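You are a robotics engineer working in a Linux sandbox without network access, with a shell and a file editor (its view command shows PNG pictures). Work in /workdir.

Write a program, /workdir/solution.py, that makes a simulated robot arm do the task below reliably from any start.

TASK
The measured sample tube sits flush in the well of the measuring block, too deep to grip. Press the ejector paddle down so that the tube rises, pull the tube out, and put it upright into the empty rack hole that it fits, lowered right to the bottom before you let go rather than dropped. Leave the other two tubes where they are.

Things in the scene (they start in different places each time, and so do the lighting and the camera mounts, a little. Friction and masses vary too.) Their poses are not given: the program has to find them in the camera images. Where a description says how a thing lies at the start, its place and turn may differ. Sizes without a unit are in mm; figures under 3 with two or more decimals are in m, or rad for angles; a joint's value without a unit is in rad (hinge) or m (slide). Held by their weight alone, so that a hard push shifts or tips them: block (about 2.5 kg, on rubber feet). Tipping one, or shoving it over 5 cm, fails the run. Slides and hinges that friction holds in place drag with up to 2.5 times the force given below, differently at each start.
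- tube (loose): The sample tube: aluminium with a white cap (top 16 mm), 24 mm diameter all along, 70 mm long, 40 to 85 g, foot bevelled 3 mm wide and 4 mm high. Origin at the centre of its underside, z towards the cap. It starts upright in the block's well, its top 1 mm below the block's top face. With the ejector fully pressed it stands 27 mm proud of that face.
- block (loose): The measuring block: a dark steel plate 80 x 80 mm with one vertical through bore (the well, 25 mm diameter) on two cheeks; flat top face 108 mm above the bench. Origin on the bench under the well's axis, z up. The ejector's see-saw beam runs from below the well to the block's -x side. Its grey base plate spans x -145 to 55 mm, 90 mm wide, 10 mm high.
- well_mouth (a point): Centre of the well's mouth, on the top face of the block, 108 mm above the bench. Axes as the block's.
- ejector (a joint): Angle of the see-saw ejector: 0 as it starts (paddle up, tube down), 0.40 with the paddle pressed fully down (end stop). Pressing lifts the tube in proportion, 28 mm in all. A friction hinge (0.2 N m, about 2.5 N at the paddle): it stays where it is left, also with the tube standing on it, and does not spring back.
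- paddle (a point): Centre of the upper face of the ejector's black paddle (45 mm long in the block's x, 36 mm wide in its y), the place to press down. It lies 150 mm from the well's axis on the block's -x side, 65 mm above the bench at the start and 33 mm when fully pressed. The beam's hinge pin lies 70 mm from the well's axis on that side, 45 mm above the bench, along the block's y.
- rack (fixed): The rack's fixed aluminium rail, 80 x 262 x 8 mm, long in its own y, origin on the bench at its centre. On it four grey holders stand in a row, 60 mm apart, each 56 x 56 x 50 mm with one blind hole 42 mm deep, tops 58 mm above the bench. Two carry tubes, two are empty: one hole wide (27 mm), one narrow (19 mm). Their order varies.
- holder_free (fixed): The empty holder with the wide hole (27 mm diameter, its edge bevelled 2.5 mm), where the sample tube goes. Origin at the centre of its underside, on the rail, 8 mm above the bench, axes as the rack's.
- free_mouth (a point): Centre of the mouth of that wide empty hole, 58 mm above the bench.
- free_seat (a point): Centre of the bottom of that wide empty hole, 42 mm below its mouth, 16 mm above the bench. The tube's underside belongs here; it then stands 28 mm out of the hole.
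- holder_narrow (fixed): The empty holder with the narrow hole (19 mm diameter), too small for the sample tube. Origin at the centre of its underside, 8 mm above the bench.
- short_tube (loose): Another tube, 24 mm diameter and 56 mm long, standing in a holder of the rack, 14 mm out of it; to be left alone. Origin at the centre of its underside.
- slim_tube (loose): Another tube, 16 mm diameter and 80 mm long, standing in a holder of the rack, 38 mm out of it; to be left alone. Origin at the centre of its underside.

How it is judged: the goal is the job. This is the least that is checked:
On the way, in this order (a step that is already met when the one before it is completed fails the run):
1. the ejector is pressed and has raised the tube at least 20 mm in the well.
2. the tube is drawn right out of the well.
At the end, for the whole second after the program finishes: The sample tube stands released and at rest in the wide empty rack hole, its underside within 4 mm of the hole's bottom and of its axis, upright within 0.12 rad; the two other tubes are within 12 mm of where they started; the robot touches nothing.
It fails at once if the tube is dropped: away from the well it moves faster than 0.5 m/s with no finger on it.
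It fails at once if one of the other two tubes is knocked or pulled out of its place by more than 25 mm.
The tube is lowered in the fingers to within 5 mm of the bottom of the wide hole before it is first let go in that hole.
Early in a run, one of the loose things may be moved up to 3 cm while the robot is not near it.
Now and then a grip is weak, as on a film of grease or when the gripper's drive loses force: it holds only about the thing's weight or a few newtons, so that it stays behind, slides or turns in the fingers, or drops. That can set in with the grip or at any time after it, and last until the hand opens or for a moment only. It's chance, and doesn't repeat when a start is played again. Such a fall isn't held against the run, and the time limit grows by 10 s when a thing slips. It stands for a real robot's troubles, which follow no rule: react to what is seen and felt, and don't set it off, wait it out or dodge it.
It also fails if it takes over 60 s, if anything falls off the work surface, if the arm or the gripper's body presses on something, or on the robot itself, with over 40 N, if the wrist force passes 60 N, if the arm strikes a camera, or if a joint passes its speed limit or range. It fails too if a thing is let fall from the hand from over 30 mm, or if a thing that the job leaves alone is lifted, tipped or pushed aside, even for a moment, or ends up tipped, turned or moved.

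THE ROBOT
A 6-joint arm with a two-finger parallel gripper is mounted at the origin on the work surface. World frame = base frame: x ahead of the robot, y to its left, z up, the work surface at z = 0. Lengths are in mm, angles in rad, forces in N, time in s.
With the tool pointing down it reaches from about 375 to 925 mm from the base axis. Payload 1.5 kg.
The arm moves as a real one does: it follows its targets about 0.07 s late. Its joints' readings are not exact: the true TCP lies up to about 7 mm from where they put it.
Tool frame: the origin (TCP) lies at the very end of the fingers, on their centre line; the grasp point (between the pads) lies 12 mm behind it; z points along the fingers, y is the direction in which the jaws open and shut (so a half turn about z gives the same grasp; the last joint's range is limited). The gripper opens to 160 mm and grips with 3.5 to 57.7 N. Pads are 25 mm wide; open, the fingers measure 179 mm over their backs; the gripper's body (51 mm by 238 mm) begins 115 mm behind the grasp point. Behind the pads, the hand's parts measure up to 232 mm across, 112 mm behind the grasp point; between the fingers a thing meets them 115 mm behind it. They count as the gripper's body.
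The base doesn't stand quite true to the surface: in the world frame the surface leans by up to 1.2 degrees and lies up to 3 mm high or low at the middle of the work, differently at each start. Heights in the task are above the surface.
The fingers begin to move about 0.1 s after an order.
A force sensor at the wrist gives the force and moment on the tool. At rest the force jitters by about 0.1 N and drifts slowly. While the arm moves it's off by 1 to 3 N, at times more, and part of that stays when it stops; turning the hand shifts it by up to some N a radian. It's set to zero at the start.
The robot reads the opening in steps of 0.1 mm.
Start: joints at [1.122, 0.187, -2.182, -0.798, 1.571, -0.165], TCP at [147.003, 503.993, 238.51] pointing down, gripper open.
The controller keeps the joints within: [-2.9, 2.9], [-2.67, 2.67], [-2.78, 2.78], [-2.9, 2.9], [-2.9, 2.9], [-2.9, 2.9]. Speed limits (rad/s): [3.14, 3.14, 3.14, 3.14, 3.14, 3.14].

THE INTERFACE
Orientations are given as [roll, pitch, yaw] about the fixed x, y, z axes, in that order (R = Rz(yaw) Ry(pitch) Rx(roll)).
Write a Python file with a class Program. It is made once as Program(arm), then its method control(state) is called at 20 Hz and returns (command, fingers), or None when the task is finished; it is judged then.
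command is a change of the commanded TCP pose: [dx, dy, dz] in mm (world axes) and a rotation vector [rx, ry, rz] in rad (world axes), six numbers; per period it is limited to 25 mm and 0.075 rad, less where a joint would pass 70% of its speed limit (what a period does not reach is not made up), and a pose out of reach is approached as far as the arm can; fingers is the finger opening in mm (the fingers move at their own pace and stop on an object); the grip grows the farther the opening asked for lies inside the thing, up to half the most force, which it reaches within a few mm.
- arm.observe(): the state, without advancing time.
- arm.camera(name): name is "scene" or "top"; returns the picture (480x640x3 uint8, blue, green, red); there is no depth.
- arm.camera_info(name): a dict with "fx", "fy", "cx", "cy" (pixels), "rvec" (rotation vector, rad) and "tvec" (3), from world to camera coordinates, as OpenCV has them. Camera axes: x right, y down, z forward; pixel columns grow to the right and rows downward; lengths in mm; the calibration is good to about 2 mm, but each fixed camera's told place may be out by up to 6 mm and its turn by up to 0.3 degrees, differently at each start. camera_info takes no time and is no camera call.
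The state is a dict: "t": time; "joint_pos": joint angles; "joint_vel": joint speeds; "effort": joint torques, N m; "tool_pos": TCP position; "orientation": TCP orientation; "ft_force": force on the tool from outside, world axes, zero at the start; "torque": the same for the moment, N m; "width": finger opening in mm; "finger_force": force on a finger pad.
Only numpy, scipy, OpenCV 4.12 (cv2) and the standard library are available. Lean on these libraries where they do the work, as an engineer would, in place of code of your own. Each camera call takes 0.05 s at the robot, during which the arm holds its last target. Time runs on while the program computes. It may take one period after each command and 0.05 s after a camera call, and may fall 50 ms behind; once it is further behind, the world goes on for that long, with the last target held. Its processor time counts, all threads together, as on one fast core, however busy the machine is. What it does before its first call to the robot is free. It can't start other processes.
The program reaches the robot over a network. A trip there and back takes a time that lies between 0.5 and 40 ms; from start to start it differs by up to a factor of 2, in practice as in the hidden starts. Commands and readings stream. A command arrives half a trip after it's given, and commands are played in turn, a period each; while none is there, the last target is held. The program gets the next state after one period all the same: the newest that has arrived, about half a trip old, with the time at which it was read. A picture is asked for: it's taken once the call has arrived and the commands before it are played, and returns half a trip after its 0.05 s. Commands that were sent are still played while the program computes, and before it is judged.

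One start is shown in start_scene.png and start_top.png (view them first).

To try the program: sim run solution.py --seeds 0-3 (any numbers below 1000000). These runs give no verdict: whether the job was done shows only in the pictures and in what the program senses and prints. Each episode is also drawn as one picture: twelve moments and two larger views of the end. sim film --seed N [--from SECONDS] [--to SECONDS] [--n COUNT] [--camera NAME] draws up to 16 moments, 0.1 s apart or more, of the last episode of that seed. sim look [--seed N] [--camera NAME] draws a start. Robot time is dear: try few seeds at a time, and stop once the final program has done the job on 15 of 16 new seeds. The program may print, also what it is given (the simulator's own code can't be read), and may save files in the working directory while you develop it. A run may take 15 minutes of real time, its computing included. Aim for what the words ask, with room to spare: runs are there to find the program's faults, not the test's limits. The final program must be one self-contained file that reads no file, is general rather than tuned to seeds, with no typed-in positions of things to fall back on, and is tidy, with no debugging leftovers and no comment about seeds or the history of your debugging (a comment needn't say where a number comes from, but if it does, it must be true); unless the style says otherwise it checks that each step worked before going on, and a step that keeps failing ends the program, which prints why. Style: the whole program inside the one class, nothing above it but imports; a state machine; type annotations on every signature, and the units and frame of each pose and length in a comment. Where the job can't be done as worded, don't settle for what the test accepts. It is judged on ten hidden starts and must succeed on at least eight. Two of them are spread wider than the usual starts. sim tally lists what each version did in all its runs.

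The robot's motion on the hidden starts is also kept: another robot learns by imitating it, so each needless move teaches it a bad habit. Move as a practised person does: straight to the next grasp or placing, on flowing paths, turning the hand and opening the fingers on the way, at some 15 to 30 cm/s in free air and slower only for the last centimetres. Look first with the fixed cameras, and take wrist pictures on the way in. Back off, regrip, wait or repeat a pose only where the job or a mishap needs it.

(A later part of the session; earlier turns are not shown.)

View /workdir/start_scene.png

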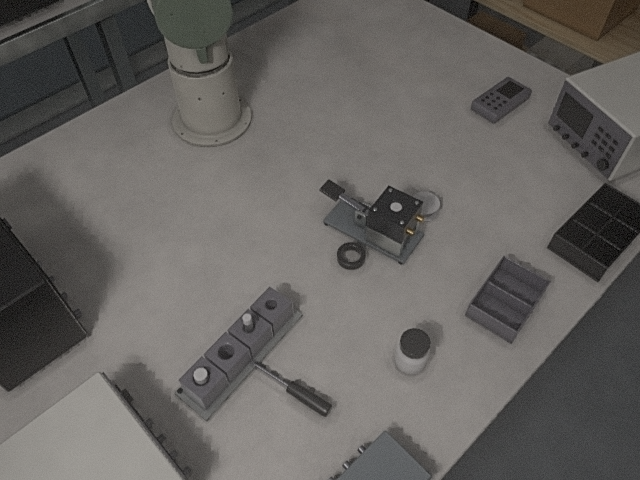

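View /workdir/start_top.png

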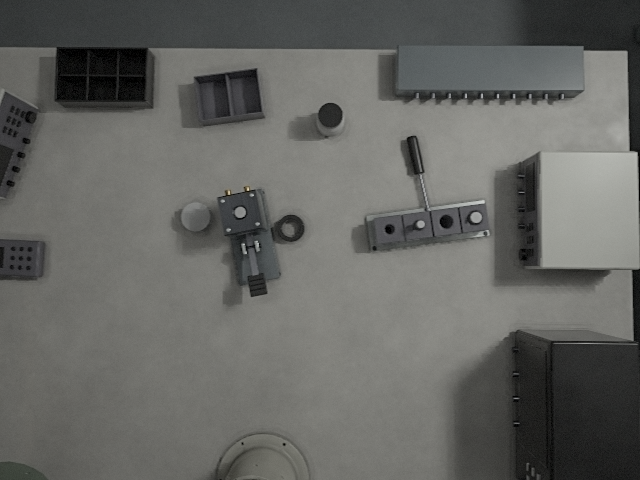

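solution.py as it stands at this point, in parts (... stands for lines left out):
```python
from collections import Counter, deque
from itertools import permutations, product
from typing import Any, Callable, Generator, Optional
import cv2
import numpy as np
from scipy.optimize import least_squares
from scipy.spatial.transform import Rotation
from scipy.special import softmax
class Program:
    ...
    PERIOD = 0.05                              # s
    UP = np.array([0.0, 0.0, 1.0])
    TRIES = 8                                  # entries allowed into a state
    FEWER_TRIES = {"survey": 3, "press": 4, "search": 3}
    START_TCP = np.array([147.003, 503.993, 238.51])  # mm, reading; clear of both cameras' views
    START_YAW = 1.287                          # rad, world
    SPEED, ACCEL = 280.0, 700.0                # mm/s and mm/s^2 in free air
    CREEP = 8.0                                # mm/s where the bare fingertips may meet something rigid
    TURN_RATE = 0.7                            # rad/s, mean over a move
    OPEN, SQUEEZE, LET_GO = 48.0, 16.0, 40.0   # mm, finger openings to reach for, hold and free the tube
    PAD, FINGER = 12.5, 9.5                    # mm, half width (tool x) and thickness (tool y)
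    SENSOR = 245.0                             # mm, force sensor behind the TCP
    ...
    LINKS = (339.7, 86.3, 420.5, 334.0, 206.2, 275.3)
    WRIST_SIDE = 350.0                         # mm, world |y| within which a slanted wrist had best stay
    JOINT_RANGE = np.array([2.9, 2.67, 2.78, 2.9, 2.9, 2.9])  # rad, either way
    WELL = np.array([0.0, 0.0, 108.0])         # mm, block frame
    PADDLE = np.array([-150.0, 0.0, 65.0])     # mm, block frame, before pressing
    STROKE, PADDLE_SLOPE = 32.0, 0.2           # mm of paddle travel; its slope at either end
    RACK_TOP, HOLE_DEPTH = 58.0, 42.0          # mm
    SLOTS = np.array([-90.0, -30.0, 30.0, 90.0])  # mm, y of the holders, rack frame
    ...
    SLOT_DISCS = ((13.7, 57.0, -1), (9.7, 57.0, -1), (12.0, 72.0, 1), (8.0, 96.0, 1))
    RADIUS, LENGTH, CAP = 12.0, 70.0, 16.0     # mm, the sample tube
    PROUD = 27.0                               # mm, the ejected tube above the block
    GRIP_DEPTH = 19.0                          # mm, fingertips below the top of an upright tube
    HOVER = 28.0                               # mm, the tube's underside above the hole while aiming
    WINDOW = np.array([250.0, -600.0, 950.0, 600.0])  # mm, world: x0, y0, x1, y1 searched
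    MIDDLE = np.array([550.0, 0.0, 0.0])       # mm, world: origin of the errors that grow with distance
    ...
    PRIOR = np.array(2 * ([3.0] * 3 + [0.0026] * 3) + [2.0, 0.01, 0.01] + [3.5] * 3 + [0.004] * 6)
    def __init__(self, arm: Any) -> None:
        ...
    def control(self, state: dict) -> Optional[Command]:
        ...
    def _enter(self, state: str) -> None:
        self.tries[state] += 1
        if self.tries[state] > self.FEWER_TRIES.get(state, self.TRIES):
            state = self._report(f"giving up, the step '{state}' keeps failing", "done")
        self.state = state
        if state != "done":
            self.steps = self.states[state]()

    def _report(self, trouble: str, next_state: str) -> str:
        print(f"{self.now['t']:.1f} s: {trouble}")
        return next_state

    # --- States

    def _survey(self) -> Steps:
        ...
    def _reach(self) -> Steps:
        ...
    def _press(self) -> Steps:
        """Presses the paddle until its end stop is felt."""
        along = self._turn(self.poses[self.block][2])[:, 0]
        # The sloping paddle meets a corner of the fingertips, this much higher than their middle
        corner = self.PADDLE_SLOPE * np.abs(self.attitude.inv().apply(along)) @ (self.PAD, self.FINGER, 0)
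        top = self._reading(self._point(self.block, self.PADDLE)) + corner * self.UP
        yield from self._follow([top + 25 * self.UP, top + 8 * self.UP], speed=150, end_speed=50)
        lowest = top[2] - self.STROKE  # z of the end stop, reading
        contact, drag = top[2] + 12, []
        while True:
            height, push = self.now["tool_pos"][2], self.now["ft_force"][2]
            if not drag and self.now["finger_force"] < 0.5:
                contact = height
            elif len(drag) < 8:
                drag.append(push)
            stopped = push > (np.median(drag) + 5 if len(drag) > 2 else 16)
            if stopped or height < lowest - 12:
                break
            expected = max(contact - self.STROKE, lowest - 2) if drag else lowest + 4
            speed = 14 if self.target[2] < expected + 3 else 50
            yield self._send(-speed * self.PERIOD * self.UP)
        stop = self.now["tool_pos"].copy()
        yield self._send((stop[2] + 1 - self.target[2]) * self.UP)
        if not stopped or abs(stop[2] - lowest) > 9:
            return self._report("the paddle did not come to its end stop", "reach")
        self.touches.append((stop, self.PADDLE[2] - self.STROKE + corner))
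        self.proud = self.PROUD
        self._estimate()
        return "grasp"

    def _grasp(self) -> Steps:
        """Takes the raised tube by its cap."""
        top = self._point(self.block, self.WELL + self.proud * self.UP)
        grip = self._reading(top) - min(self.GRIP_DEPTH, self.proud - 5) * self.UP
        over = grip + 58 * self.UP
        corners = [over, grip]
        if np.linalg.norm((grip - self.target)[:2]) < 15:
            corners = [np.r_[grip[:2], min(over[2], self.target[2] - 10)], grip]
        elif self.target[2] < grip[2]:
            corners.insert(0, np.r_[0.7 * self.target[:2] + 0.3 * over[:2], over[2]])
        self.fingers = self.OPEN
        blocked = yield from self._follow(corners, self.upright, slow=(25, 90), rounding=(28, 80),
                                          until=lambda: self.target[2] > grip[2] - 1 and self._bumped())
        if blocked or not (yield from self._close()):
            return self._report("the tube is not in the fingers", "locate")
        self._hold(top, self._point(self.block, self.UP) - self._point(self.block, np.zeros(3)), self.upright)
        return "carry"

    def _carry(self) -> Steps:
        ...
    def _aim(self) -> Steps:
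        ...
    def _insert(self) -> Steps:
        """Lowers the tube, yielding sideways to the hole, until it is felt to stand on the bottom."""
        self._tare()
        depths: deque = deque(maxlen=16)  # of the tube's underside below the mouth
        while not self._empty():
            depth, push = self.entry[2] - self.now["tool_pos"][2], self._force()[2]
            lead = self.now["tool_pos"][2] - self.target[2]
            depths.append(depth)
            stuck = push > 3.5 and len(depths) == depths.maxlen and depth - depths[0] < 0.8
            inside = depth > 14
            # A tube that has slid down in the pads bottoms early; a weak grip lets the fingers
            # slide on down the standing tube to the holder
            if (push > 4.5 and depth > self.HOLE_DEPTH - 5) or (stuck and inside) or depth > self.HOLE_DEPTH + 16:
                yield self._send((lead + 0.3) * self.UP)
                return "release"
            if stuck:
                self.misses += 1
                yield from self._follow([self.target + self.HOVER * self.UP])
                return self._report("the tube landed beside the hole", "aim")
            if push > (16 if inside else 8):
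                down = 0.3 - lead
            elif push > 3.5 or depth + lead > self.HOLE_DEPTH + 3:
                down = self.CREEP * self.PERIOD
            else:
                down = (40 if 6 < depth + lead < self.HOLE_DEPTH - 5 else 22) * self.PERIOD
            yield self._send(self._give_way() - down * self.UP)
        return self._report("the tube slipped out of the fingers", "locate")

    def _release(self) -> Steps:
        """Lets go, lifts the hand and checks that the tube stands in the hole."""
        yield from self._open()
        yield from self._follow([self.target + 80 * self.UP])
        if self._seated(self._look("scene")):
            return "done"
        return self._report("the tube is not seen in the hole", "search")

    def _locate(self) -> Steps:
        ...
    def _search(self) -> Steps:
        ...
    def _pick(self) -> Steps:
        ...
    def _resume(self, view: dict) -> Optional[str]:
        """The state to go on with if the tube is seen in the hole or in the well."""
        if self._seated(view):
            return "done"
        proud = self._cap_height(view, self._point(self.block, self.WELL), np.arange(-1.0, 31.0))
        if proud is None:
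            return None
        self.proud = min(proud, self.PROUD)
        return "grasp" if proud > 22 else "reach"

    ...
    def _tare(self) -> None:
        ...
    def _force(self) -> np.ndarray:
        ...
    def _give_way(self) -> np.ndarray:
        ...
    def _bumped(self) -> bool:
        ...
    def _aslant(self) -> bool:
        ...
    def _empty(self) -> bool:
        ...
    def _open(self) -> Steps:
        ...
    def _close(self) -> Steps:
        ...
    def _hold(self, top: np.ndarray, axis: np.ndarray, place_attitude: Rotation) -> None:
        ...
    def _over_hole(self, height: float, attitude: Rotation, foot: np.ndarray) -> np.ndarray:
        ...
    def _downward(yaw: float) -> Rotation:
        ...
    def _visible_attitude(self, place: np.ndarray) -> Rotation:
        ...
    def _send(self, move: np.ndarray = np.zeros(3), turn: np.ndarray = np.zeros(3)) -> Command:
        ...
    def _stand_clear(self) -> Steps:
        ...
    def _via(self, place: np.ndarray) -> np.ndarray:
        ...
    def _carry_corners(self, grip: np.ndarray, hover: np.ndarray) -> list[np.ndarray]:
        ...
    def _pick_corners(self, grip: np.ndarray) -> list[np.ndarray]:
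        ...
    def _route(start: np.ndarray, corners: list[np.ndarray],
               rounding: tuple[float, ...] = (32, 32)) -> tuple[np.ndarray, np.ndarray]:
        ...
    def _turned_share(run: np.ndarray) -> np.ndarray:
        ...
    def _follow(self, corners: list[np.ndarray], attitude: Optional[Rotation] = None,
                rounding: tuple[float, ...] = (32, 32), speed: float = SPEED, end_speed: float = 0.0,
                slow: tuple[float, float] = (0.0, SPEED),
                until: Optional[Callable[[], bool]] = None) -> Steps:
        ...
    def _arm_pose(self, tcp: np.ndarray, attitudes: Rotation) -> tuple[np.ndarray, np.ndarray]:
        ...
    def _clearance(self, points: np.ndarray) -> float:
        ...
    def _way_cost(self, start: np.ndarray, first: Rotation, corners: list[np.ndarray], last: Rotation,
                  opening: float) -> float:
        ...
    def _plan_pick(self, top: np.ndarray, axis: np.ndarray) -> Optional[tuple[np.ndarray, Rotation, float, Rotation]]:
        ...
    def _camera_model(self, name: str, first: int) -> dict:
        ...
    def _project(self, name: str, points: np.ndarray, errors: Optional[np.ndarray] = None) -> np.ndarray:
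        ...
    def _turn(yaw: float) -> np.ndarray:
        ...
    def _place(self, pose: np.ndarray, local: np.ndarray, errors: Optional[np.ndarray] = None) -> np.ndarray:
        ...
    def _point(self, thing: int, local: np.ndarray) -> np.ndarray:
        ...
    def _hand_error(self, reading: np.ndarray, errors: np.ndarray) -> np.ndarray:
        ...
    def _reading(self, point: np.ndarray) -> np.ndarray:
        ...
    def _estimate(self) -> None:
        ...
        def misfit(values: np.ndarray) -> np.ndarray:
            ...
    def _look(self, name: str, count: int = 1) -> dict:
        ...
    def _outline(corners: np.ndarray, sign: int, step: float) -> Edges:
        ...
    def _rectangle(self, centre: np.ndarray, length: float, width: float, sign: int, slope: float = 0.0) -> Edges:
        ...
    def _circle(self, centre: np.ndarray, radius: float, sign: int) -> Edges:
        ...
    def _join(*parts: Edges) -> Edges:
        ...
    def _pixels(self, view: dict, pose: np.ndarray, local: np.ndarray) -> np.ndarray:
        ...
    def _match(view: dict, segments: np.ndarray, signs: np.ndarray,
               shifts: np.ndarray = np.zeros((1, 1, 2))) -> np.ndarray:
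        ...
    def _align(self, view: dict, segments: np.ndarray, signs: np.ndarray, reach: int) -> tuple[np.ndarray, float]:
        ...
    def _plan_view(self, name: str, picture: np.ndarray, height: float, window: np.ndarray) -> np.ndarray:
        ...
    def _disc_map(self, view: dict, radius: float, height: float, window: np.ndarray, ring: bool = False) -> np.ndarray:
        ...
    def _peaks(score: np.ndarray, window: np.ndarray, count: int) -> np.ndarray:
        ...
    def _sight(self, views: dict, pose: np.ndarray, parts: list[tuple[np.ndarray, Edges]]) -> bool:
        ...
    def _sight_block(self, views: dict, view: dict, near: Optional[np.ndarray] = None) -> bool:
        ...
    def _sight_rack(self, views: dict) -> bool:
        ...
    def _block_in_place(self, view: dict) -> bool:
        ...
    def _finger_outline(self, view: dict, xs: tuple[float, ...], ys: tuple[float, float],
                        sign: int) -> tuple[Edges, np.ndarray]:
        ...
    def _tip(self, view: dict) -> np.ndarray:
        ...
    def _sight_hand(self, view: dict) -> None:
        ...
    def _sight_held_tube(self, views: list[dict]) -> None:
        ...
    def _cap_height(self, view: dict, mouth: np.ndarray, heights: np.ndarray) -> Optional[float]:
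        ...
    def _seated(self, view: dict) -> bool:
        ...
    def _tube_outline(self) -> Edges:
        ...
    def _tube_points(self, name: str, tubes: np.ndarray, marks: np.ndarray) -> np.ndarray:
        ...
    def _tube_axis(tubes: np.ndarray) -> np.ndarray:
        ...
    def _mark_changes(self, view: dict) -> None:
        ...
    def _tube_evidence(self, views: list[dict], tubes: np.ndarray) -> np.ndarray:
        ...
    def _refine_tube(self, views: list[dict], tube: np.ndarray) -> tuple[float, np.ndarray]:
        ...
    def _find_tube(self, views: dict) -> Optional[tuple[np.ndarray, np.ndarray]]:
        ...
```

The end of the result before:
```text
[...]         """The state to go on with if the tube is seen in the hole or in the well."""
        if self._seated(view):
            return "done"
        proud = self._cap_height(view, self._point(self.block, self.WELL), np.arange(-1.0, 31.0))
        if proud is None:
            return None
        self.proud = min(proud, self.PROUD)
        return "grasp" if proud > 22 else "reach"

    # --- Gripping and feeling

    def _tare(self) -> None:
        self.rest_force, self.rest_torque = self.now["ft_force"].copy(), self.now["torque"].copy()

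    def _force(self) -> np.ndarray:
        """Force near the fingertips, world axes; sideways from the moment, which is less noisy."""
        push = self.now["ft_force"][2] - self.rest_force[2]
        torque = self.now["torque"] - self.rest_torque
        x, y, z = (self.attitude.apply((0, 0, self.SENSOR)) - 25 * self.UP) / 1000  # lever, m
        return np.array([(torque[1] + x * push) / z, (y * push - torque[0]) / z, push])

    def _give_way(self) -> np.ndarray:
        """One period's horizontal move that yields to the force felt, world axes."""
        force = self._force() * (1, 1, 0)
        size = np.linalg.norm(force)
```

```bash
cd /workdir/dev; python3 - <<'E'
s=open('work.py').read()
s=s.replace('''        depths: deque = deque(maxlen=16)  # of the tube's underside below the mouth
''','''        depths: deque = deque(maxlen=16)  # of the tube's underside below the mouth
        pushes: deque = deque(maxlen=16)  # N, upwards
''').replace('''            depths.append(depth)
''','''            depths.append(depth)
            pushes.append(push)
            landed = push > np.median(pushes) + 4.5 and depth > self.HOLE_DEPTH - 5
''').replace("if (push > 4.5 and depth > self.HOLE_DEPTH - 5) or (stuck","if landed or (stuck")
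s=s.replace('''        if not stopped or abs(stop[2] - lowest) > 9:''','''        full_stroke = contact - stop[2] > self.STROKE - 4
        if not stopped or abs(stop[2] - lowest) > (9 if full_stroke else 5):''')
s=s.replace("def _report(self, trouble: str","def _report(self, message: str").replace("s: {trouble}","s: {message}")
s=s.replace('''        if self._seated(self._look("scene")):
            return "done"''','''        if self._seated(self._look("scene")):
            return self._report("the tube stands in the wide hole", "done")''').replace('''        if self._seated(view):
            return "done"''','''        if self._seated(view):
            return self._report("the tube stands in the wide hole", "done")''')
s=s.replace('''        corners = [over, grip]
        if np.linalg.norm((grip - self.target)[:2]) < 15:''','''        corners = [over, grip]
        if np.linalg.norm((grip - self.target)[:2]) < 15:  # already above it, after a slip''').replace("elif self.target[2] < grip[2]:","elif self.target[2] < grip[2]:  # up from the paddle and over the block")
open('work.py','w').write(s)
E
grep -v 'self.note(' work.py > ../solution.py; sed -n '335,$p' ../solution.py | head -c 29000
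```

```bash
cd /workdir; sed -n '770,$p' solution.py
```

```text
        return force / max(size, 1e-6) * np.clip(0.06 * (size - 0.6), 0, 1)

    def _bumped(self) -> bool:
        return np.linalg.norm(self.now["ft_force"]) > 12

    def _aslant(self) -> bool:
        return self.axis[2] > -0.95

    def _empty(self) -> bool:
        return self.now["width"] < 2 * self.RADIUS - 4

    def _open(self) -> Steps:
        self.fingers = self.LET_GO
        for _ in range(12):
            if self.now["width"] > 2 * self.RADIUS + 6:
                return
            yield self._send()

    def _close(self) -> Steps:
        """Closes on the tube, letting it centre the hand; returns whether it is firmly held."""
        self.fingers = self.SQUEEZE
        yield self._send()
        yield self._send()
        self._tare()
        gripped = False
        for _ in range(16):
            gripped = abs(self.now["width"] - 2 * self.RADIUS) < 3 and self.now["finger_force"] > 15
            if self._empty() or (gripped and np.linalg.norm(self._force()[:2]) < 3):
                break
            yield self._send(self._give_way())
        return gripped

    def _hold(self, top: np.ndarray, axis: np.ndarray, place_attitude: Rotation) -> None:
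        """Notes where the tube (top and axis, world) sits in the hand; the pads centre it in tool y."""
        offset = self._reading(top - self.LENGTH * axis) - self.now["tool_pos"]
        self.foot = self.attitude.inv().apply(offset) * (1, 0, 1)
        self.axis = self.attitude.inv().apply(axis) * (1, 0, 1)
        self.place_attitude, self.misses = place_attitude, 0

    def _over_hole(self, height: float, attitude: Rotation, foot: np.ndarray) -> np.ndarray:
        """TCP reading that puts the tube's underside (tool frame) this high over the wide hole."""
        return self._reading(self._point(self.rack, self.mouth + height * self.UP) - attitude.apply(foot))

    # --- Motion; all positions are TCP readings

    @staticmethod
    def _downward(yaw: float) -> Rotation:
        return Rotation.from_euler("xyz", (np.pi, 0, yaw))

    def _visible_attitude(self, place: np.ndarray) -> Rotation:
        """Fingers down, turned to show them to the scene camera as far as the last joint allows."""
        sight = place - self.cameras["scene"]["centre"]
        base = np.arctan2(place[1], place[0]) - np.arcsin(self.LINKS[1] / np.hypot(*place[:2]))
        return self._downward(min(np.arctan2(sight[1], sight[0]) % (2 * np.pi) - 0.3, base + 2.78))

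    def _send(self, move: np.ndarray = np.zeros(3), turn: np.ndarray = np.zeros(3)) -> Command:
        self.target = self.target + move
        self.attitude = Rotation.from_rotvec(turn) * self.attitude
        return np.r_[move, turn], self.fingers

    def _stand_clear(self) -> Steps:
        if np.linalg.norm(self.target - self.START_TCP) > 1:
            corners = [np.r_[self.target[:2], self.START_TCP[2]], self._via(self.target), self.START_TCP]
            yield from self._follow(corners, self._downward(self.START_YAW), rounding=(200, 60))

    def _via(self, place: np.ndarray) -> np.ndarray:
        """A point between the start and a place that keeps the way well away from the robot's base."""
        middle = (self.START_TCP + place)[:2] / 2
        return np.r_[middle * max(1, 480 / np.linalg.norm(middle)), self.START_TCP[2]]

    def _carry_corners(self, grip: np.ndarray, hover: np.ndarray) -> list[np.ndarray]:
        return [np.r_[grip[:2], max(grip[2] + 88, 200)], hover + 42 * self.UP, hover]

    def _pick_corners(self, grip: np.ndarray) -> list[np.ndarray]:
        return [self._via(grip), np.r_[grip[:2], max(grip[2] + 70, 200)], grip + 12 * self.UP]

    @staticmethod
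    def _route(start: np.ndarray, corners: list[np.ndarray],
               rounding: tuple[float, ...] = (32, 32)) -> tuple[np.ndarray, np.ndarray]:
        """Distances along, and evenly spaced points of, a path with rounded corners.

        The rounding is the length cut off each corner, counted from the path's end.
        """
        points, t = [start], np.linspace(0, 1, 30)[:, None]
        for corner, after, cut in zip(corners[:-1], corners[1:], rounding[:len(corners) - 1][::-1]):
            back, ahead = (leg * min(cut / (np.linalg.norm(leg) + 1e-6), 0.8)
                           for leg in (points[-1] - corner, after - corner))
            points += list(corner + (1 - t) ** 2 * back + t ** 2 * ahead)
        path = np.array(points + [corners[-1]])
        run = np.r_[0, np.cumsum(np.linalg.norm(np.diff(path, axis=0), axis=1) + 1e-6)]
        even = np.linspace(0, run[-1], max(int(run[-1] / 2), 8))
        return even, np.column_stack([np.interp(even, run, axis) for axis in path.T])

    @staticmethod
    def _turned_share(run: np.ndarray) -> np.ndarray:
        """How much of a move's turn is done at each distance along it."""
        share = np.clip(run / (0.92 * run[-1]), 0, 1)
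        return share ** 2 * (3 - 2 * share)

    def _follow(self, corners: list[np.ndarray], attitude: Optional[Rotation] = None,
                rounding: tuple[float, ...] = (32, 32), speed: float = SPEED, end_speed: float = 0.0,
                slow: tuple[float, float] = (0.0, SPEED),
                until: Optional[Callable[[], bool]] = None) -> Steps:
        """Moves through the corners, turning on the way; returns whether `until` broke it off.

        `slow` is a last stretch (mm) and the speed allowed on it (mm/s).
        """
        run, points = self._route(self.target, corners, rounding)
        turn = np.zeros(3) if attitude is None else (attitude * self.attitude.inv()).as_rotvec()
        if run[-1] < 0.5:
            return False
        bend = np.linalg.norm(np.gradient(np.gradient(points, run, axis=0), run, axis=0), axis=1)
        speed = min(speed, self.TURN_RATE * run[-1] / max(np.linalg.norm(turn), 1e-6))
        limit = np.minimum(speed, np.sqrt(self.ACCEL / np.maximum(bend, 1e-9)))
        limit = np.where(run > run[-1] - slow[0], np.minimum(limit, slow[1]), limit)
        limit[[0, -1]] = 0.0, end_speed
        gain = 2 * self.ACCEL * run
        pace = np.sqrt(np.maximum(np.minimum(np.minimum.accumulate(limit ** 2 - gain) + gain,
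                                             np.minimum.accumulate((limit ** 2 + gain)[::-1])[::-1] - gain), 1))
        times = np.r_[0, np.cumsum(2 * np.diff(run) / (pace[1:] + pace[:-1]))]
        ticks = np.interp(np.linspace(0, times[-1], int(np.ceil(times[-1] / self.PERIOD)) + 1), times, run)
        if end_speed == 0:
            ticks = np.r_[0, np.cumsum(np.convolve(np.diff(ticks), np.ones(4) / 4))]  # limits the jerk
        moves = np.diff(np.column_stack([np.interp(ticks, run, axis) for axis in points.T]), axis=0)
        for move, part in zip(moves, np.diff(self._turned_share(ticks))):
            if until is not None and until():
                if self._bumped():
                    back = self.now["tool_pos"] - self.target
                    yield self._send(back * min(1, 24 / (np.linalg.norm(back) + 1e-6)))
                else:
                    for share in (0.75, 0.5, 0.25):
                        yield self._send(share * move)
                return True
            yield self._send(move, part * turn)
        return False

    # --- Planning the pick of a fallen tube

    def _arm_pose(self, tcp: np.ndarray, attitudes: Rotation) -> tuple[np.ndarray, np.ndarray]:
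        """Joint angles (n, 6), NaN out of reach, and two points on the wrist (n, 2, 3), world."""
        shoulder, offset, upper, fore, link, tool = self.LINKS
        x_axis, z_axis = attitudes.apply((1, 0, 0)), attitudes.apply((0, 0, 1))
        wrist = tcp - tool * z_axis
        with np.errstate(invalid="ignore"):
            radius = np.sqrt(wrist[:, 0] ** 2 + wrist[:, 1] ** 2 - offset ** 2)
            base = np.arctan2(wrist[:, 1], wrist[:, 0]) - np.arctan2(offset, radius)
            out = np.c_[np.cos(base), np.sin(base), 0 * base]
            pitch = np.arctan2(-z_axis[:, 2], np.sum(z_axis * out, axis=1))
            sway = np.arcsin(np.sum(z_axis * np.cross(self.UP, out), axis=1))
            r, z = radius - link * np.sin(pitch), wrist[:, 2] - shoulder - link * np.cos(pitch)
            elbow = np.arccos((r ** 2 + z ** 2 - upper ** 2 - fore ** 2) / (2 * upper * fore))
        lift = np.arctan2(r, z) - np.arctan2(fore * np.sin(elbow), upper + fore * np.cos(elbow))
        along = np.sin(pitch)[:, None] * out + np.cos(pitch)[:, None] * self.UP
        roll = np.arctan2(-np.sum(x_axis * np.cross(along, z_axis), axis=1), np.sum(x_axis * along, axis=1))
        joints = np.c_[base, lift, -elbow, pitch - lift - elbow, sway + np.pi / 2, roll]
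        return joints, np.stack([wrist, wrist - link * along], axis=1)

    def _clearance(self, points: np.ndarray) -> float:
        """Least distance of world points from the bench, block and rack; negative inside."""
        boxes = [(self.block, (5, 0, 54), (48, 40, 54)), (self.block, (-45, 0, 5), (100, 45, 5)),
                 (self.block, (-105, 0, 30), (68, 20, 30)), (self.rack, (0, 0, 29), (28, 118, 29))]
        boxes += [(self.rack, (0, self.SLOTS[slot], height / 2), (radius, radius, height / 2))
                  for slot, (radius, height, _) in zip(self.order[2:], self.SLOT_DISCS[2:])]
        points = points.reshape(-1, 3)
        least = points[:, 2].min() - self.errors[12] + 8
        for thing, centre, half in boxes:
            local = (points - self._point(thing, np.array(centre))) @ self._turn(self.poses[thing][2])
            least = min(least, (np.abs(local) - half).max(axis=1).min())
        return least

    def _way_cost(self, start: np.ndarray, first: Rotation, corners: list[np.ndarray], last: Rotation,
                  opening: float) -> float:
        """Joint travel (rad) plus a charge for tight places; infinite if the arm cannot go that way."""
        run, points = self._route(start, corners)
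        some = np.linspace(0, len(run) - 1, 20).astype(int)
        turn = (last * first.inv()).as_rotvec()
        attitudes = Rotation.from_rotvec(self._turned_share(run)[some, None] * turn) * first
        joints, wrist = self._arm_pose(points[some], attitudes)
        steps = np.abs(np.diff(joints, axis=0))
        if not (np.all(np.abs(joints) < self.JOINT_RANGE - 0.1) and steps.max() < 1
                and np.abs(joints[:, 4] - np.pi / 2).max() < 1.1):
            return np.inf
        outer = opening / 2 + self.FINGER
        fingers = np.array(list(product((-self.PAD, self.PAD), (-outer, outer), range(0, -127, -14))))  # tool
        body = np.array(list(product((-26, 0, 26), range(-119, 120, 17), (-124, -165, -205))))          # tool
        fingers, body = (points[some, None] + part @ attitudes.inv().as_matrix() for part in (fingers, body))
        if self._clearance(body) < 10 or self._clearance(wrist) < 110:
            return np.inf
        room = self._clearance(fingers)
        astray = max(np.abs(wrist[-1, :, 1]).max() - self.WRIST_SIDE, 0)
        return steps.sum(axis=0).max() + max(4 - room, 0) + astray / 20 if room > -4 else np.inf

    def _plan_pick(self, top: np.ndarray, axis: np.ndarray) -> Optional[tuple[np.ndarray, Rotation, float, Rotation]]:
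        """For a tube's top and axis (world): grip reading, attitude, opening, attitude at the rack."""
        standing = axis[2] > 0.95
        jaws = np.cross(self.UP, self.upright.apply((1, 0, 0)) if standing else axis)
        jaws = jaws - (jaws @ axis) * axis
        jaws /= np.linalg.norm(jaws)
        above = np.cross(axis, jaws)  # across the tube, upwards
        erect = Rotation.align_vectors([self.UP], [axis])[0]
        picks = []
        # The slant is the angle between the fingers and the tube
        for slant, flip, opening in product((0.0,) if standing else (0.6, 0.8, 1.0, 1.2), (1, -1), (self.OPEN, 34.0)):
            z_axis = -np.cos(slant) * axis - np.sin(slant) * above
            attitude = Rotation.from_matrix(np.c_[np.cross(flip * jaws, z_axis), flip * jaws, z_axis])
            below_top = self.GRIP_DEPTH if standing else 23 - self.PAD * np.sin(slant)
            off_axis = 0.0 if standing else self.PAD * np.cos(slant) - 9
            grip = self._reading(top - below_top * axis + off_axis * above)
            cost = self._way_cost(self.target, self.attitude, self._pick_corners(grip), attitude, opening)
            cost += self._way_cost(grip, attitude, [grip + 12 * self.UP], attitude, opening)
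            picks.append((cost + 3 * abs(slant - 0.8) + (opening < self.OPEN), grip, attitude, opening))
        least, plan = np.inf, None
        for cost, grip, attitude, opening in sorted(picks, key=lambda pick: pick[0])[:6]:
            foot = attitude.inv().apply(self._reading(top - self.LENGTH * axis) - grip)
            for yaw in np.arange(-3, 3.1, 0.3) if cost < least else ():
                place = Rotation.from_rotvec(yaw * self.UP) * erect * attitude
                hover, seat = (self._over_hole(height, place, foot) for height in (self.HOVER, -self.HOLE_DEPTH))
                total = (cost + self._way_cost(grip, attitude, self._carry_corners(grip, hover), place, opening)
                         + self._way_cost(hover, place, [seat], place, self.LET_GO))
                if total < least:
                    least, plan = total, (grip, attitude, opening, place)
        return plan

    # --- Estimation; `errors` is laid out as PRIOR

    def _camera_model(self, name: str, first: int) -> dict:
        info = self.arm.camera_info(name)
        turn = Rotation.from_rotvec(np.ravel(info["rvec"])).as_matrix()
        lens = np.array([[info["fx"], 0, info["cx"]], [0, info["fy"], info["cy"]], [0, 0, 1]])
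        return {"matrix": lens @ turn, "centre": -turn.T @ np.ravel(info["tvec"]), "errors": slice(first, first + 6)}

    def _project(self, name: str, points: np.ndarray, errors: Optional[np.ndarray] = None) -> np.ndarray:
        """World points to pixels."""
        camera = self.cameras[name]
        x, y, z, a, b, c = (self.errors if errors is None else errors)[camera["errors"]]
        matrix = camera["matrix"] @ np.array([[1, -c, b], [c, 1, -a], [-b, a, 1]])
        rays = (points - camera["centre"] - (x, y, z)) @ matrix.T
        return rays[..., :2] / rays[..., 2:]

    @staticmethod
    def _turn(yaw: float) -> np.ndarray:
        c, s = np.cos(yaw), np.sin(yaw)
        return np.array([[c, -s, 0], [s, c, 0], [0, 0, 1]])

    def _place(self, pose: np.ndarray, local: np.ndarray, errors: Optional[np.ndarray] = None) -> np.ndarray:
        """Points in the frame of a thing on the leaning bench to world points."""
        level, slope_x, slope_y = (self.errors if errors is None else errors)[12:15]
        lean = np.array([[1, 0, -slope_x], [0, 1, -slope_y], [slope_x, slope_y, 1]])
        points = local @ self._turn(pose[2]).T + (pose[0], pose[1], 0)
        return (points - self.MIDDLE) @ lean.T + self.MIDDLE + level * self.UP

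    def _point(self, thing: int, local: np.ndarray) -> np.ndarray:
        return self._place(self.poses[thing], local)

    def _hand_error(self, reading: np.ndarray, errors: np.ndarray) -> np.ndarray:
        """True TCP minus its reading, world axes."""
        return (self._turn(np.arctan2(reading[1], reading[0])) @ errors[15:18]
                + errors[18:].reshape(3, 2) @ (reading - self.MIDDLE)[:2])

    def _reading(self, point: np.ndarray) -> np.ndarray:
        """The reading that puts the TCP at a world point."""
        return point - self._hand_error(point, self.errors)

    def _estimate(self) -> None:
        """Fits the errors and the things' poses to all that was seen and felt."""
        count = len(self.PRIOR)

        def misfit(values: np.ndarray) -> np.ndarray:
            errors, poses = values[:count], values[count:].reshape(-1, 3)
            parts = [errors / self.PRIOR]
            for name, thing, point, pixel in self.sightings:
                world = (point + self._hand_error(point, errors) if thing is None
                         else self._place(poses[thing], point, errors))
                parts.append((self._project(name, world, errors) - pixel) / 0.45)
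            for reading, height in self.touches:
                tip = reading + self._hand_error(reading, errors)
                parts.append([tip[2] - height - errors[12] - errors[13:15] @ (tip - self.MIDDLE)[:2]])
            return np.concatenate(parts)

        scale = np.r_[self.PRIOR, np.tile((3, 3, 0.02), len(self.poses))]
        fit = least_squares(misfit, np.r_[self.errors, np.ravel(self.poses)], x_scale=scale,
                            method="lm", ftol=1e-2, xtol=1e-2)
        self.errors, self.poses = fit.x[:count], list(fit.x[count:].reshape(-1, 3))

    # --- Vision: outlines of the known shapes are matched to the pictures' edges

    def _look(self, name: str, count: int = 1) -> dict:
        """A view: the mean of some pictures, its gradient, and the TCP reading meanwhile."""
        before = self.arm.observe()["tool_pos"]
        colour = np.mean([self.arm.camera(name) for _ in range(count)], axis=0, dtype=np.float32)
        self.now = self.arm.observe()
        grey = cv2.cvtColor(colour, cv2.COLOR_BGR2GRAY)
        smooth = cv2.GaussianBlur(grey, (0, 0), 0.7)
        slope = cv2.merge([cv2.Scharr(smooth, -1, dx, 1 - dx, scale=1 / 32) for dx in (1, 0)])
        return {"name": name, "colour": colour, "grey": grey, "slope": slope,
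                "reading": (before + self.now["tool_pos"]) / 2,
                "attitude": Rotation.from_euler("xyz", self.now["orientation"])}

    @staticmethod
    def _outline(corners: np.ndarray, sign: int, step: float) -> Edges:
        """Cuts a line through the corners, anticlockwise as the camera sees it, into short segments."""
        pieces = []
        for a, b in zip(corners[:-1], corners[1:]):
            line = np.linspace(a, b, max(round(np.linalg.norm(b - a) / step), 1) + 1)
            pieces.append(np.stack([line[:-1], line[1:]], axis=1))
        segments = np.concatenate(pieces)
        return segments, np.full(len(segments), sign)

    def _rectangle(self, centre: np.ndarray, length: float, width: float, sign: int, slope: float = 0.0) -> Edges:
        corners = np.array([(1, 1), (-1, 1), (-1, -1), (1, -1), (1, 1)]) * (length / 2, width / 2)
        return self._outline(centre + np.c_[corners, slope * corners[:, 0]], sign, 5)

    def _circle(self, centre: np.ndarray, radius: float, sign: int) -> Edges:
        angle = np.linspace(0, 2 * np.pi, int(2 * radius) + 1)
        return self._outline(centre + radius * np.c_[np.cos(angle), np.sin(angle), 0 * angle], sign, 5)

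    @staticmethod
    def _join(*parts: Edges) -> Edges:
        return np.concatenate([part[0] for part in parts]), np.concatenate([part[1] for part in parts])

    def _pixels(self, view: dict, pose: np.ndarray, local: np.ndarray) -> np.ndarray:
        return self._project(view["name"], self._place(pose, local))

    @staticmethod
    def _match(view: dict, segments: np.ndarray, signs: np.ndarray,
               shifts: np.ndarray = np.zeros((1, 1, 2))) -> np.ndarray:
        """Edge evidence, at most 1, for each of several outlines or of several shifts, in pixels."""
        along = segments[..., 1, :] - segments[..., 0, :]
        along = np.float32(along / (np.linalg.norm(along, axis=-1, keepdims=True) + 1e-9))
        slope = cv2.remap(view["slope"], np.float32(segments.mean(axis=-2) + shifts), None, cv2.INTER_LINEAR)
        inward = slope[..., 0] * along[..., 1] - slope[..., 1] * along[..., 0]
        sideways = slope[..., 0] * along[..., 0] + slope[..., 1] * along[..., 1]
        edge = np.where(signs == 0, np.abs(inward), signs * inward) - 0.5 * np.abs(sideways)
        return (edge / (np.abs(edge) + 10)).mean(axis=-1)

    def _align(self, view: dict, segments: np.ndarray, signs: np.ndarray, reach: int) -> tuple[np.ndarray, float]:
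        """The shift within reach (pixels) at which an outline fits best, and the evidence there."""
        best = np.zeros(2)
        for step, span in ((1.0, reach), (0.2, 4)):
            grid = best + step * np.mgrid[-span:span + 1, -span:span + 1].reshape(2, -1).T
            scores = self._match(view, segments, signs, grid[:, None])
            best = grid[scores.argmax()]
        return best, float(scores.max())

    def _plan_view(self, name: str, picture: np.ndarray, height: float, window: np.ndarray) -> np.ndarray:
        """A window of the plane at a height above the bench, 2 mm a cell; columns x, rows y."""
        size = window[2:] - window[:2]
        cells = np.array([(0, 0), (1, 0), (1, 1), (0, 1)]) * size
        pixels = self._project(name, self._place(np.r_[window[:2], 0], np.c_[cells, np.full(4, height)]))
        warp = cv2.getPerspectiveTransform(np.float32(pixels), np.float32(cells / 2))
        return cv2.warpPerspective(picture, warp, (int(size[0] / 2), int(size[1] / 2)))

    def _disc_map(self, view: dict, radius: float, height: float, window: np.ndarray, ring: bool = False) -> np.ndarray:
        """Correlation of a plan view with a bright disc, or with a dark ring."""
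        plan = self._plan_view(view["name"], view["grey"], height, window)
        outside = 2 * np.hypot(*np.mgrid[-9:10, -9:10]) - radius
        shape = np.minimum(np.abs(outside) / 2.5, 1) if ring else np.clip(0.5 - outside / 3, 0, 1)
        shape = (shape - shape.mean()) / shape.std() / shape.size
        variance = cv2.blur(plan ** 2, shape.shape) - cv2.blur(plan, shape.shape) ** 2
        return cv2.filter2D(plan, -1, shape) / np.sqrt(np.maximum(variance, 0) + 16)

    @staticmethod
    def _peaks(score: np.ndarray, window: np.ndarray, count: int) -> np.ndarray:
        """World x and y of the highest peaks of a plan view."""
        rows, columns = np.nonzero(score >= cv2.dilate(score, np.ones((11, 11))))
        best = np.argsort(-score[rows, columns])[:count]
        return window[:2] + 2.0 * np.c_[columns[best], rows[best]]

    def _sight(self, views: dict, pose: np.ndarray, parts: list[tuple[np.ndarray, Edges]]) -> bool:
        """Measures each part (centre and outline, thing's frame) in each view, and adds the pose."""
        found = []
        whole, whole_signs = self._join(*(edges for _, edges in parts))
        for name, view in views.items():
            shift, _ = self._align(view, self._pixels(view, pose, whole), whole_signs, 16)
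            for point, (segments, signs) in parts:
                extra, score = self._align(view, self._pixels(view, pose, segments) + shift, signs, 2)
                if score > 0.3:
                    found.append((name, len(self.poses), point, self._pixels(view, pose, point) + shift + extra))
        if len({tuple(point) for _, _, point, _ in found}) < 2:
            return False
        self.sightings += found
        self.poses.append(pose)
        return True

    def _sight_block(self, views: dict, view: dict, near: Optional[np.ndarray] = None) -> bool:
        """Finds the block in one view, anywhere or near an earlier pose, and measures it in all."""
        if near is None:
            window, count, yaws = self.WINDOW, 3, np.arange(-np.pi, np.pi, 0.03)
        else:
            window, count, yaws = np.r_[near[:2] - 70, near[:2] + 70], 1, near[2] + np.arange(-0.5, 0.5, 0.02)
        # Under glare the plate is as bright as the cap, and only the gap around the cap shows
        places = np.vstack([self._peaks(self._disc_map(view, radius, self.WELL[2], window, ring), window, count)
                            for radius, ring in ((self.RADIUS, False), (self.RADIUS + 1.5, True))])
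        segments, signs = self._join(self.plate_edges, self.paddle_edges)
        turned = np.array([segments @ self._turn(yaw).T for yaw in yaws])
        scores = np.array([self._match(view, self._pixels(view, np.r_[place, 0], turned), signs) for place in places])
        i, j = np.unravel_index(scores.argmax(), scores.shape)
        parts = [(self.WELL, self.plate_edges), (self.PADDLE, self.paddle_edges)]
        if scores[i, j] < 0.27 or not self._sight(views, np.r_[places[i], yaws[j]], parts):
            return False
        self.block = len(self.poses) - 1
        return True

    def _sight_rack(self, views: dict) -> bool:
        """Finds the row of two holes and two caps, in whichever order, and measures it."""
        maps = [sign * self._disc_map(views["top"], radius, height, self.WINDOW)
                for radius, height, sign in self.SLOT_DISCS]
        short_tubes, yaws = self._peaks(maps[2], self.WINDOW, 8), np.arange(-np.pi / 2, np.pi / 2, 0.01)
        maps = [cv2.dilate(score, np.ones((3, 3))) for score in maps]
        row = np.c_[-np.sin(yaws), np.cos(yaws)]
        best, pose = 0.6, None
        for order in map(np.array, permutations(range(4))):
            slots = self.SLOTS[order]
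            centres = short_tubes[:, None] - slots[2] * row
            scores = np.mean([cv2.remap(score, np.float32((centres + slot * row - self.WINDOW[:2]) / 2),
                                        None, cv2.INTER_LINEAR) for score, slot in zip(maps, slots)], axis=0)
            i, j = np.unravel_index(scores.argmax(), scores.shape)
            if scores[i, j] > best:
                best, pose, self.order = scores[i, j], np.r_[centres[i, j], yaws[j]], order
        holders = []
        for slot, (radius, height, sign) in zip(self.SLOTS[self.order], self.SLOT_DISCS):
            centre = np.array([0, slot, self.RACK_TOP])
            holders.append((centre, self._join(self._rectangle(centre, 56, 56, 0),
                                               self._circle(np.array([0, slot, height]), radius, sign))))
        if pose is None or not self._sight(views, pose, holders):
            return False
        self.rack, self.mouth = len(self.poses) - 1, holders[0][0]
        return True

    def _block_in_place(self, view: dict) -> bool:
        segments, signs = self.plate_edges
        shift, score = self._align(view, self._pixels(view, self.poses[self.block], segments), signs, 3)
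        return score > 0.3 and np.linalg.norm(shift) < 1.0

    def _finger_outline(self, view: dict, xs: tuple[float, ...], ys: tuple[float, float],
                        sign: int) -> tuple[Edges, np.ndarray]:
        """Outline (pixels, open at the top) and hull of the last 50 mm of a finger or pad; xs, ys: tool frame."""
        end = -1.0 if sign else 0.0  # the pads stop short of the tips
        box = np.array(list(product(xs, ys, (end, -50))))
        pixels = np.float32(self._project(view["name"], self._tip(view) + view["attitude"].apply(box)))
        hull = cv2.convexHull(pixels, clockwise=True, returnPoints=False).ravel()
        sides = [self._outline(pixels[[a, b]], sign, 0.5 if box[a, 2] == box[b, 2] else 1.0)
                 for a, b in zip(hull, np.roll(hull, -1)) if end in box[[a, b], 2]]
        return self._join(*sides), pixels[hull]

    def _tip(self, view: dict) -> np.ndarray:
        """The TCP, world, when the view was taken."""
        return view["reading"] + self._hand_error(view["reading"], self.errors)

    def _sight_hand(self, view: dict) -> None:
        """Measures where the fingers really are, and blanks the edges behind the nearer one."""
        sight = view["attitude"].inv().apply(self.cameras[view["name"]]["centre"] - self._tip(view))  # tool frame
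        if abs(sight[0]) < -0.22 * sight[2]:  # the gripper's body hides the fingers
            return
        width, gap = (-self.PAD, self.PAD), self.now["width"] / 2
        face, rubber, back = np.sign(sight[1]) * (gap + np.array([0, 2.2, self.FINGER]))  # nearer finger, tool y
        if gap < 2:
            both, cover = self._finger_outline(view, width, (-back, back), 0)
            pads, _ = self._finger_outline(view, (np.sign(sight[0]) * self.PAD,), (-rubber, rubber), -1)
            edges = self._join(both, pads)
        else:
            near, cover = self._finger_outline(view, width, (face, back), 0)
            segments, signs = self._join(self._finger_outline(view, width, (-back, -face), 0)[0],
                                         self._finger_outline(view, width, (-rubber, -face), -1)[0])
            seen = np.array([cv2.pointPolygonTest(cover, point.tolist(), False) < 0 for point in segments.mean(axis=1)])
            edges = self._join(near, (segments[seen], signs[seen]))
        shift, score = self._align(view, *edges, 7)
        if score > 0.3:
            pixel = self._project(view["name"], self._tip(view)) + shift
            self.sightings.append((view["name"], None, view["reading"], pixel))
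            cv2.fillConvexPoly(view["slope"], np.int32(np.round(cover + shift)), (0, 0))

    def _sight_held_tube(self, views: list[dict]) -> None:
        """Measures how the tube has shifted, slid or swung between the pads."""
        attitude = views[0]["attitude"]
        shift, slide, swing = np.array(list(product(np.arange(-9, 10, 1.5), range(-6, 21, 2), np.arange(-6, 7) * 0.04))).T
        across = np.cross((0, 1, 0), self.axis)  # tool frame
        axes = np.oute
```

```text
                        sign: int) -> tuple[Edges, np.ndarray]:
        """Outline (pixels, open at the top) and hull of the last 50 mm of a finger or pad; xs, ys: tool frame."""
        end = -1.0 if sign else 0.0  # the pads stop short of the tips
        box = np.array(list(product(xs, ys, (end, -50))))
        pixels = np.float32(self._project(view["name"], self._tip(view) + view["attitude"].apply(box)))
        hull = cv2.convexHull(pixels, clockwise=True, returnPoints=False).ravel()
        sides = [self._outline(pixels[[a, b]], sign, 0.5 if box[a, 2] == box[b, 2] else 1.0)
                 for a, b in zip(hull, np.roll(hull, -1)) if end in box[[a, b], 2]]
        return self._join(*sides), pixels[hull]

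    def _tip(self, view: dict) -> np.ndarray:
        """The TCP, world, when the view was taken."""
        return view["reading"] + self._hand_error(view["reading"], self.errors)

    def _sight_hand(self, view: dict) -> None:
        """Measures where the fingers really are, and blanks the edges behind the nearer one."""
        sight = view["attitude"].inv().apply(self.cameras[view["name"]]["centre"] - self._tip(view))  # tool frame
        if abs(sight[0]) < -0.22 * sight[2]:  # the gripper's body hides the fingers
            return
        width, gap = (-self.PAD, self.PAD), self.now["width"] / 2
        face, rubber, back = np.sign(sight[1]) * (gap + np.array([0, 2.2, self.FINGER]))  # nearer finger, tool y
        if gap < 2:
            both, cover = self._finger_outline(view, width, (-back, back), 0)
            pads, _ = self._finger_outline(view, (np.sign(sight[0]) * self.PAD,), (-rubber, rubber), -1)
            edges = self._join(both, pads)
        else:
            near, cover = self._finger_outline(view, width, (face, back), 0)
            segments, signs = self._join(self._finger_outline(view, width, (-back, -face), 0)[0],
                                         self._finger_outline(view, width, (-rubber, -face), -1)[0])
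            seen = np.array([cv2.pointPolygonTest(cover, point.tolist(), False) < 0 for point in segments.mean(axis=1)])
            edges = self._join(near, (segments[seen], signs[seen]))
        shift, score = self._align(view, *edges, 7)
        if score > 0.3:
            pixel = self._project(view["name"], self._tip(view)) + shift
            self.sightings.append((view["name"], None, view["reading"], pixel))
            cv2.fillConvexPoly(view["slope"], np.int32(np.round(cover + shift)), (0, 0))

    def _sight_held_tube(self, views: list[dict]) -> None:
        """Measures how the tube has shifted, slid or swung between the pads."""
        attitude = views[0]["attitude"]
        shift, slide, swing = np.array(list(product(np.arange(-9, 10, 1.5), range(-6, 21, 2), np.arange(-6, 7) * 0.04))).T
        across = np.cross((0, 1, 0), self.axis)  # tool frame
        axes = np.outer(np.cos(swing), self.axis) + np.outer(np.sin(swing), across)
        lever = self.LENGTH - self.GRIP_DEPTH / 2  # from the underside to where the pads hold it
        feet = self.foot + lever * self.axis + np.outer(shift, across) - (lever + slide)[:, None] * axes
        x, y, z = attitude.apply(axes).T
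        tubes = np.c_[self._tip(views[0]) + attitude.apply(feet + self.LENGTH / 2 * axes),
                      np.arctan2(y, x), np.arctan2(z, np.hypot(x, y))]
        marks, signs = self.tube_edges
        scores = np.mean([self._match(view, self._tube_points(view["name"], tubes, marks), 0 * signs)
                          for view in views], axis=0)
        spread = 2 if self._aslant() else 1  # a tube picked up aslant is less well known
        unlikely = ((shift / 3 / spread) ** 2 + np.minimum((slide / 1.5 / spread) ** 2, 12)
                    + np.minimum((swing / 0.05) ** 2, 12)) / 2
        weights = softmax(scores / 0.015 - unlikely)
        self.foot, self.axis = weights @ feet, weights @ axes / np.linalg.norm(weights @ axes)

    def _cap_height(self, view: dict, mouth: np.ndarray, heights: np.ndarray) -> Optional[float]:
        """At which of the heights above a hole's mouth (world) the top of the cap is seen, if any."""
        segments, signs = self._circle(mouth, self.RADIUS, 1)
        outlines = self._project(view["name"], segments + heights[:, None, None, None] * self.UP)
        scores = np.max([self._match(view, outlines, signs, np.array([side, 0])) for side in (-1, 0, 1)], axis=0)
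        return float(heights[scores.argmax()]) if scores.max() > 0.3 else None

    def _seated(self, view: dict) -> bool:
        seated = self.LENGTH - self.HOLE_DEPTH
        height = self._cap_height(view, self._point(self.rack, self.mouth), seated + np.arange(-8.0, 16.0))
        return height is not None and height < seated + 8

    def _tube_outline(self) -> Edges:
        """The tube's cap and bevelled body, as marks for _tube_points."""
        half, seam, r = self.LENGTH / 2, self.LENGTH / 2 - self.CAP, self.RADIUS
        angle = np.linspace(0, np.pi, 13)
        c, s, zero = r * np.cos(angle), r * np.sin(angle), 0 * angle
        cap = np.vstack([np.c_[zero + half, c, zero, s], np.c_[zero + seam, -c, s, zero], (half, r, 0, 0)])
        body = np.vstack([(seam, r, 0, 0), np.c_[zero + 4 - half, c, zero, -s], (seam, -r, 0, 0)])
        return self._join(self._outline(cap, 1, 4), self._outline(body, 0, 4))

    def _tube_points(self, name: str, tubes: np.ndarray, marks: np.ndarray) -> np.ndarray:
        """Pixels of marks on tubes, given as rows of centre (world), azimuth and elevation.

        A mark is (towards the cap, across the line of sight, towards the camera, towards the
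        side on which the cap end makes the outline) from the tube's centre.
        """
        axis = self._tube_axis(tubes)
        sight = self.cameras[name]["centre"] - tubes[:, :3]
        across = np.cross(axis, sight)
        across /= np.linalg.norm(across, axis=1, keepdims=True)
        front = np.cross(across, axis)
        frame = np.stack([axis, across, front, -front * np.sign(np.sum(axis * sight, axis=1))[:, None]], axis=1)
        points = tubes[:, None, :3] + marks.reshape(-1, 4) @ frame
        return self._project(name, points).reshape(len(tubes), *marks.shape[:-1], 2)

    @staticmethod
    def _tube_axis(tubes: np.ndarray) -> np.ndarray:
        azimuth, elevation = tubes[:, 3], tubes[:, 4]
        return np.c_[np.cos(azimuth) * np.cos(elevation), np.sin(azimuth) * np.cos(elevation), np.sin(elevation)]

    def _mark_changes(self, view: dict) -> None:
        """Adds to a view, from 0 to 1, the change since the start in shade and in hue, which ignores shadows."""
        now, first = (np.log(cv2.GaussianBlur(v["colour"], (0, 0), 1.2) + 20)
                      for v in (view, self.first_views[view["name"]]))
        shift = now - first
        shift -= cv2.blur(shift, (61, 61))
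        size = shift.var(axis=2) * 3
        noise = 0.01 * (130 / np.exp(np.minimum(now, first).mean(axis=2))) ** 2
        view["hue"] = size / (size + noise ** 2)
        shift = cv2.GaussianBlur(view["slope"] - self.first_views[view["name"]]["slope"], (0, 0), 0.7)
        size = cv2.blur(np.sum(shift ** 2, axis=2), (5, 5))
        view["shade"] = size / (size + 2.0 ** 2)
        ejector = np.array(list(product((-178, -40), (-24, 24), (25, 70))), float)  # block frame; it has moved
        hull = cv2.convexHull(np.int32(self._pixels(view, self.poses[self.block], ejector)))
        cv2.fillConvexPoly(view["hue"], hull, 0)
        cv2.fillConvexPoly(view["slope"], hull, (0, 0))

    def _tube_evidence(self, views: list[dict], tubes: np.ndarray) -> np.ndarray:
        """How well each tube explains new edges and the change of hue, less a charge for odd poses."""
        marks, signs = self.tube_edges
        inside = np.array([(along, side, 0, 0) for along in range(-28, 20, 9) for side in (-6, 6)])
        outside = inside * (1, 3.2, 0, 0)
        cap = np.array([(27, side, 9, 0) for side in (-7, 7)])
        cap_end = np.array([(33, side, 0, 0) for side in (-9, 0, 9)])
        beyond_foot = cap_end * (-1.45, 1, 0, 0)
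        total = np.zeros(len(tubes))
        for view in views:
            name = view["name"]
            segments = self._tube_points(name, tubes, marks)
            total += self._match(view, segments, signs)
            total -= 0.5 * np.maximum(self._match(self.first_views[name], segments, signs), 0)
            for weight, change, spots in ((0.4, "hue", inside), (-0.3, "hue", outside),
                                          (0.15, "shade", cap_end), (-0.05, "shade", beyond_foot),
                                          (0.0015, "grey", cap), (-0.0015, "grey", cap * (-0.8, 1, 1, 0))):
                pixels = np.float32(self._tube_points(name, tubes, spots))
                total += weight * cv2.remap(view[change], pixels, None, cv2.INTER_LINEAR).mean(axis=1)
        level, slopes = self.errors[12], self.errors[13:15]
        sine, cosine = np.abs(np.sin(tubes[:, 4])), np.abs(np.cos(tubes[:, 4]))
        lowest = tubes[:, 2] - self.LENGTH / 2 * sine - self.RADIUS * cosine
        gap = lowest - level - (tubes[:, :2] - self.MIDDLE[:2]) @ slopes
        odd = np.where(gap < 0, -0.03 * gap, np.minimum(0.01 * gap, 0.06)) + np.minimum(0.4 * sine * cosine, 0.06)
        return total / len(views) - odd

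    def _refine_tube(self, views: list[dict], tube: np.ndarray) -> tuple[float, np.ndarray]:
        """Improves a tube's pose on ever finer grids; returns its evidence and the pose."""
        steps = np.array(list(product((-1, 0, 1), repeat=5))) * (1, 1, 1, 0.04, 0.04)
        for size in (3, 2, 2, 1, 1, 0.5):
            scores = self._tube_evidence(views, tube + size * steps)
            tube = tube + size * steps[scores.argmax()]
        return float(scores.max()), tube

    def _find_tube(self, views: dict) -> Optional[tuple[np.ndarray, np.ndarray]]:
        """Top and axis (world) of the tube, sought where the top view has changed since the start."""
        both, camera = list(views.values()), self.cameras["top"]["centre"]
        for view in both:
            self._mark_changes(view)
        change = cv2.GaussianBlur(self._plan_view("top", views["top"]["hue"], self.RADIUS, self.WINDOW), (0, 0), 6)
        near = range(-18, 19, 3)
        lying = np.array(list(product(near, near, [0], np.arange(0, 2 * np.pi, 0.15), [0])))
        standing = np.array(list(product(near, near, [self.LENGTH / 2 - self.RADIUS], [0], [np.pi / 2 - 0.01])))
        guesses = []
        for place, grid in product(self._peaks(change, self.WINDOW, 5), (lying, standing)):
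            tubes = grid + np.r_[self._place(np.r_[place, 0], self.RADIUS * self.UP), 0, 0]
            tubes = tubes[np.argsort(-self._tube_evidence([views["top"]], tubes))[:20]]
            # Along the top camera's line of sight, the scene camera tells the height
            rise = np.c_[(camera - tubes[:, :3]) / (camera[2] - tubes[:, 2:3]), np.zeros((len(tubes), 2))]
            tubes = (tubes + np.arange(0, 115, 3)[:, None, None] * rise).reshape(-1, 5)
            scores = self._tube_evidence(both, tubes)
            guesses.append((scores.max(), tubes[scores.argmax()]))
        guesses.sort(key=lambda guess: -guess[0])
        starts = [tube for _, tube in guesses[:2]]
        # The cap is faint against the bench, so try it on the other end of the body as well
        starts += [tube + np.r_[-back * self._tube_axis(tube[None])[0], np.pi, 0]
                   for tube, back in product(starts, (0, self.CAP))]
        fits = [self._refine_tube(both, tube) for tube in starts]
        score, tube = max(fits, key=lambda fit: fit[0])
        if score < 0.45:
            return None
        axis = self._tube_axis(tube[None])[0]
        return tube[:3] + self.LENGTH / 2 * axis, axis
```

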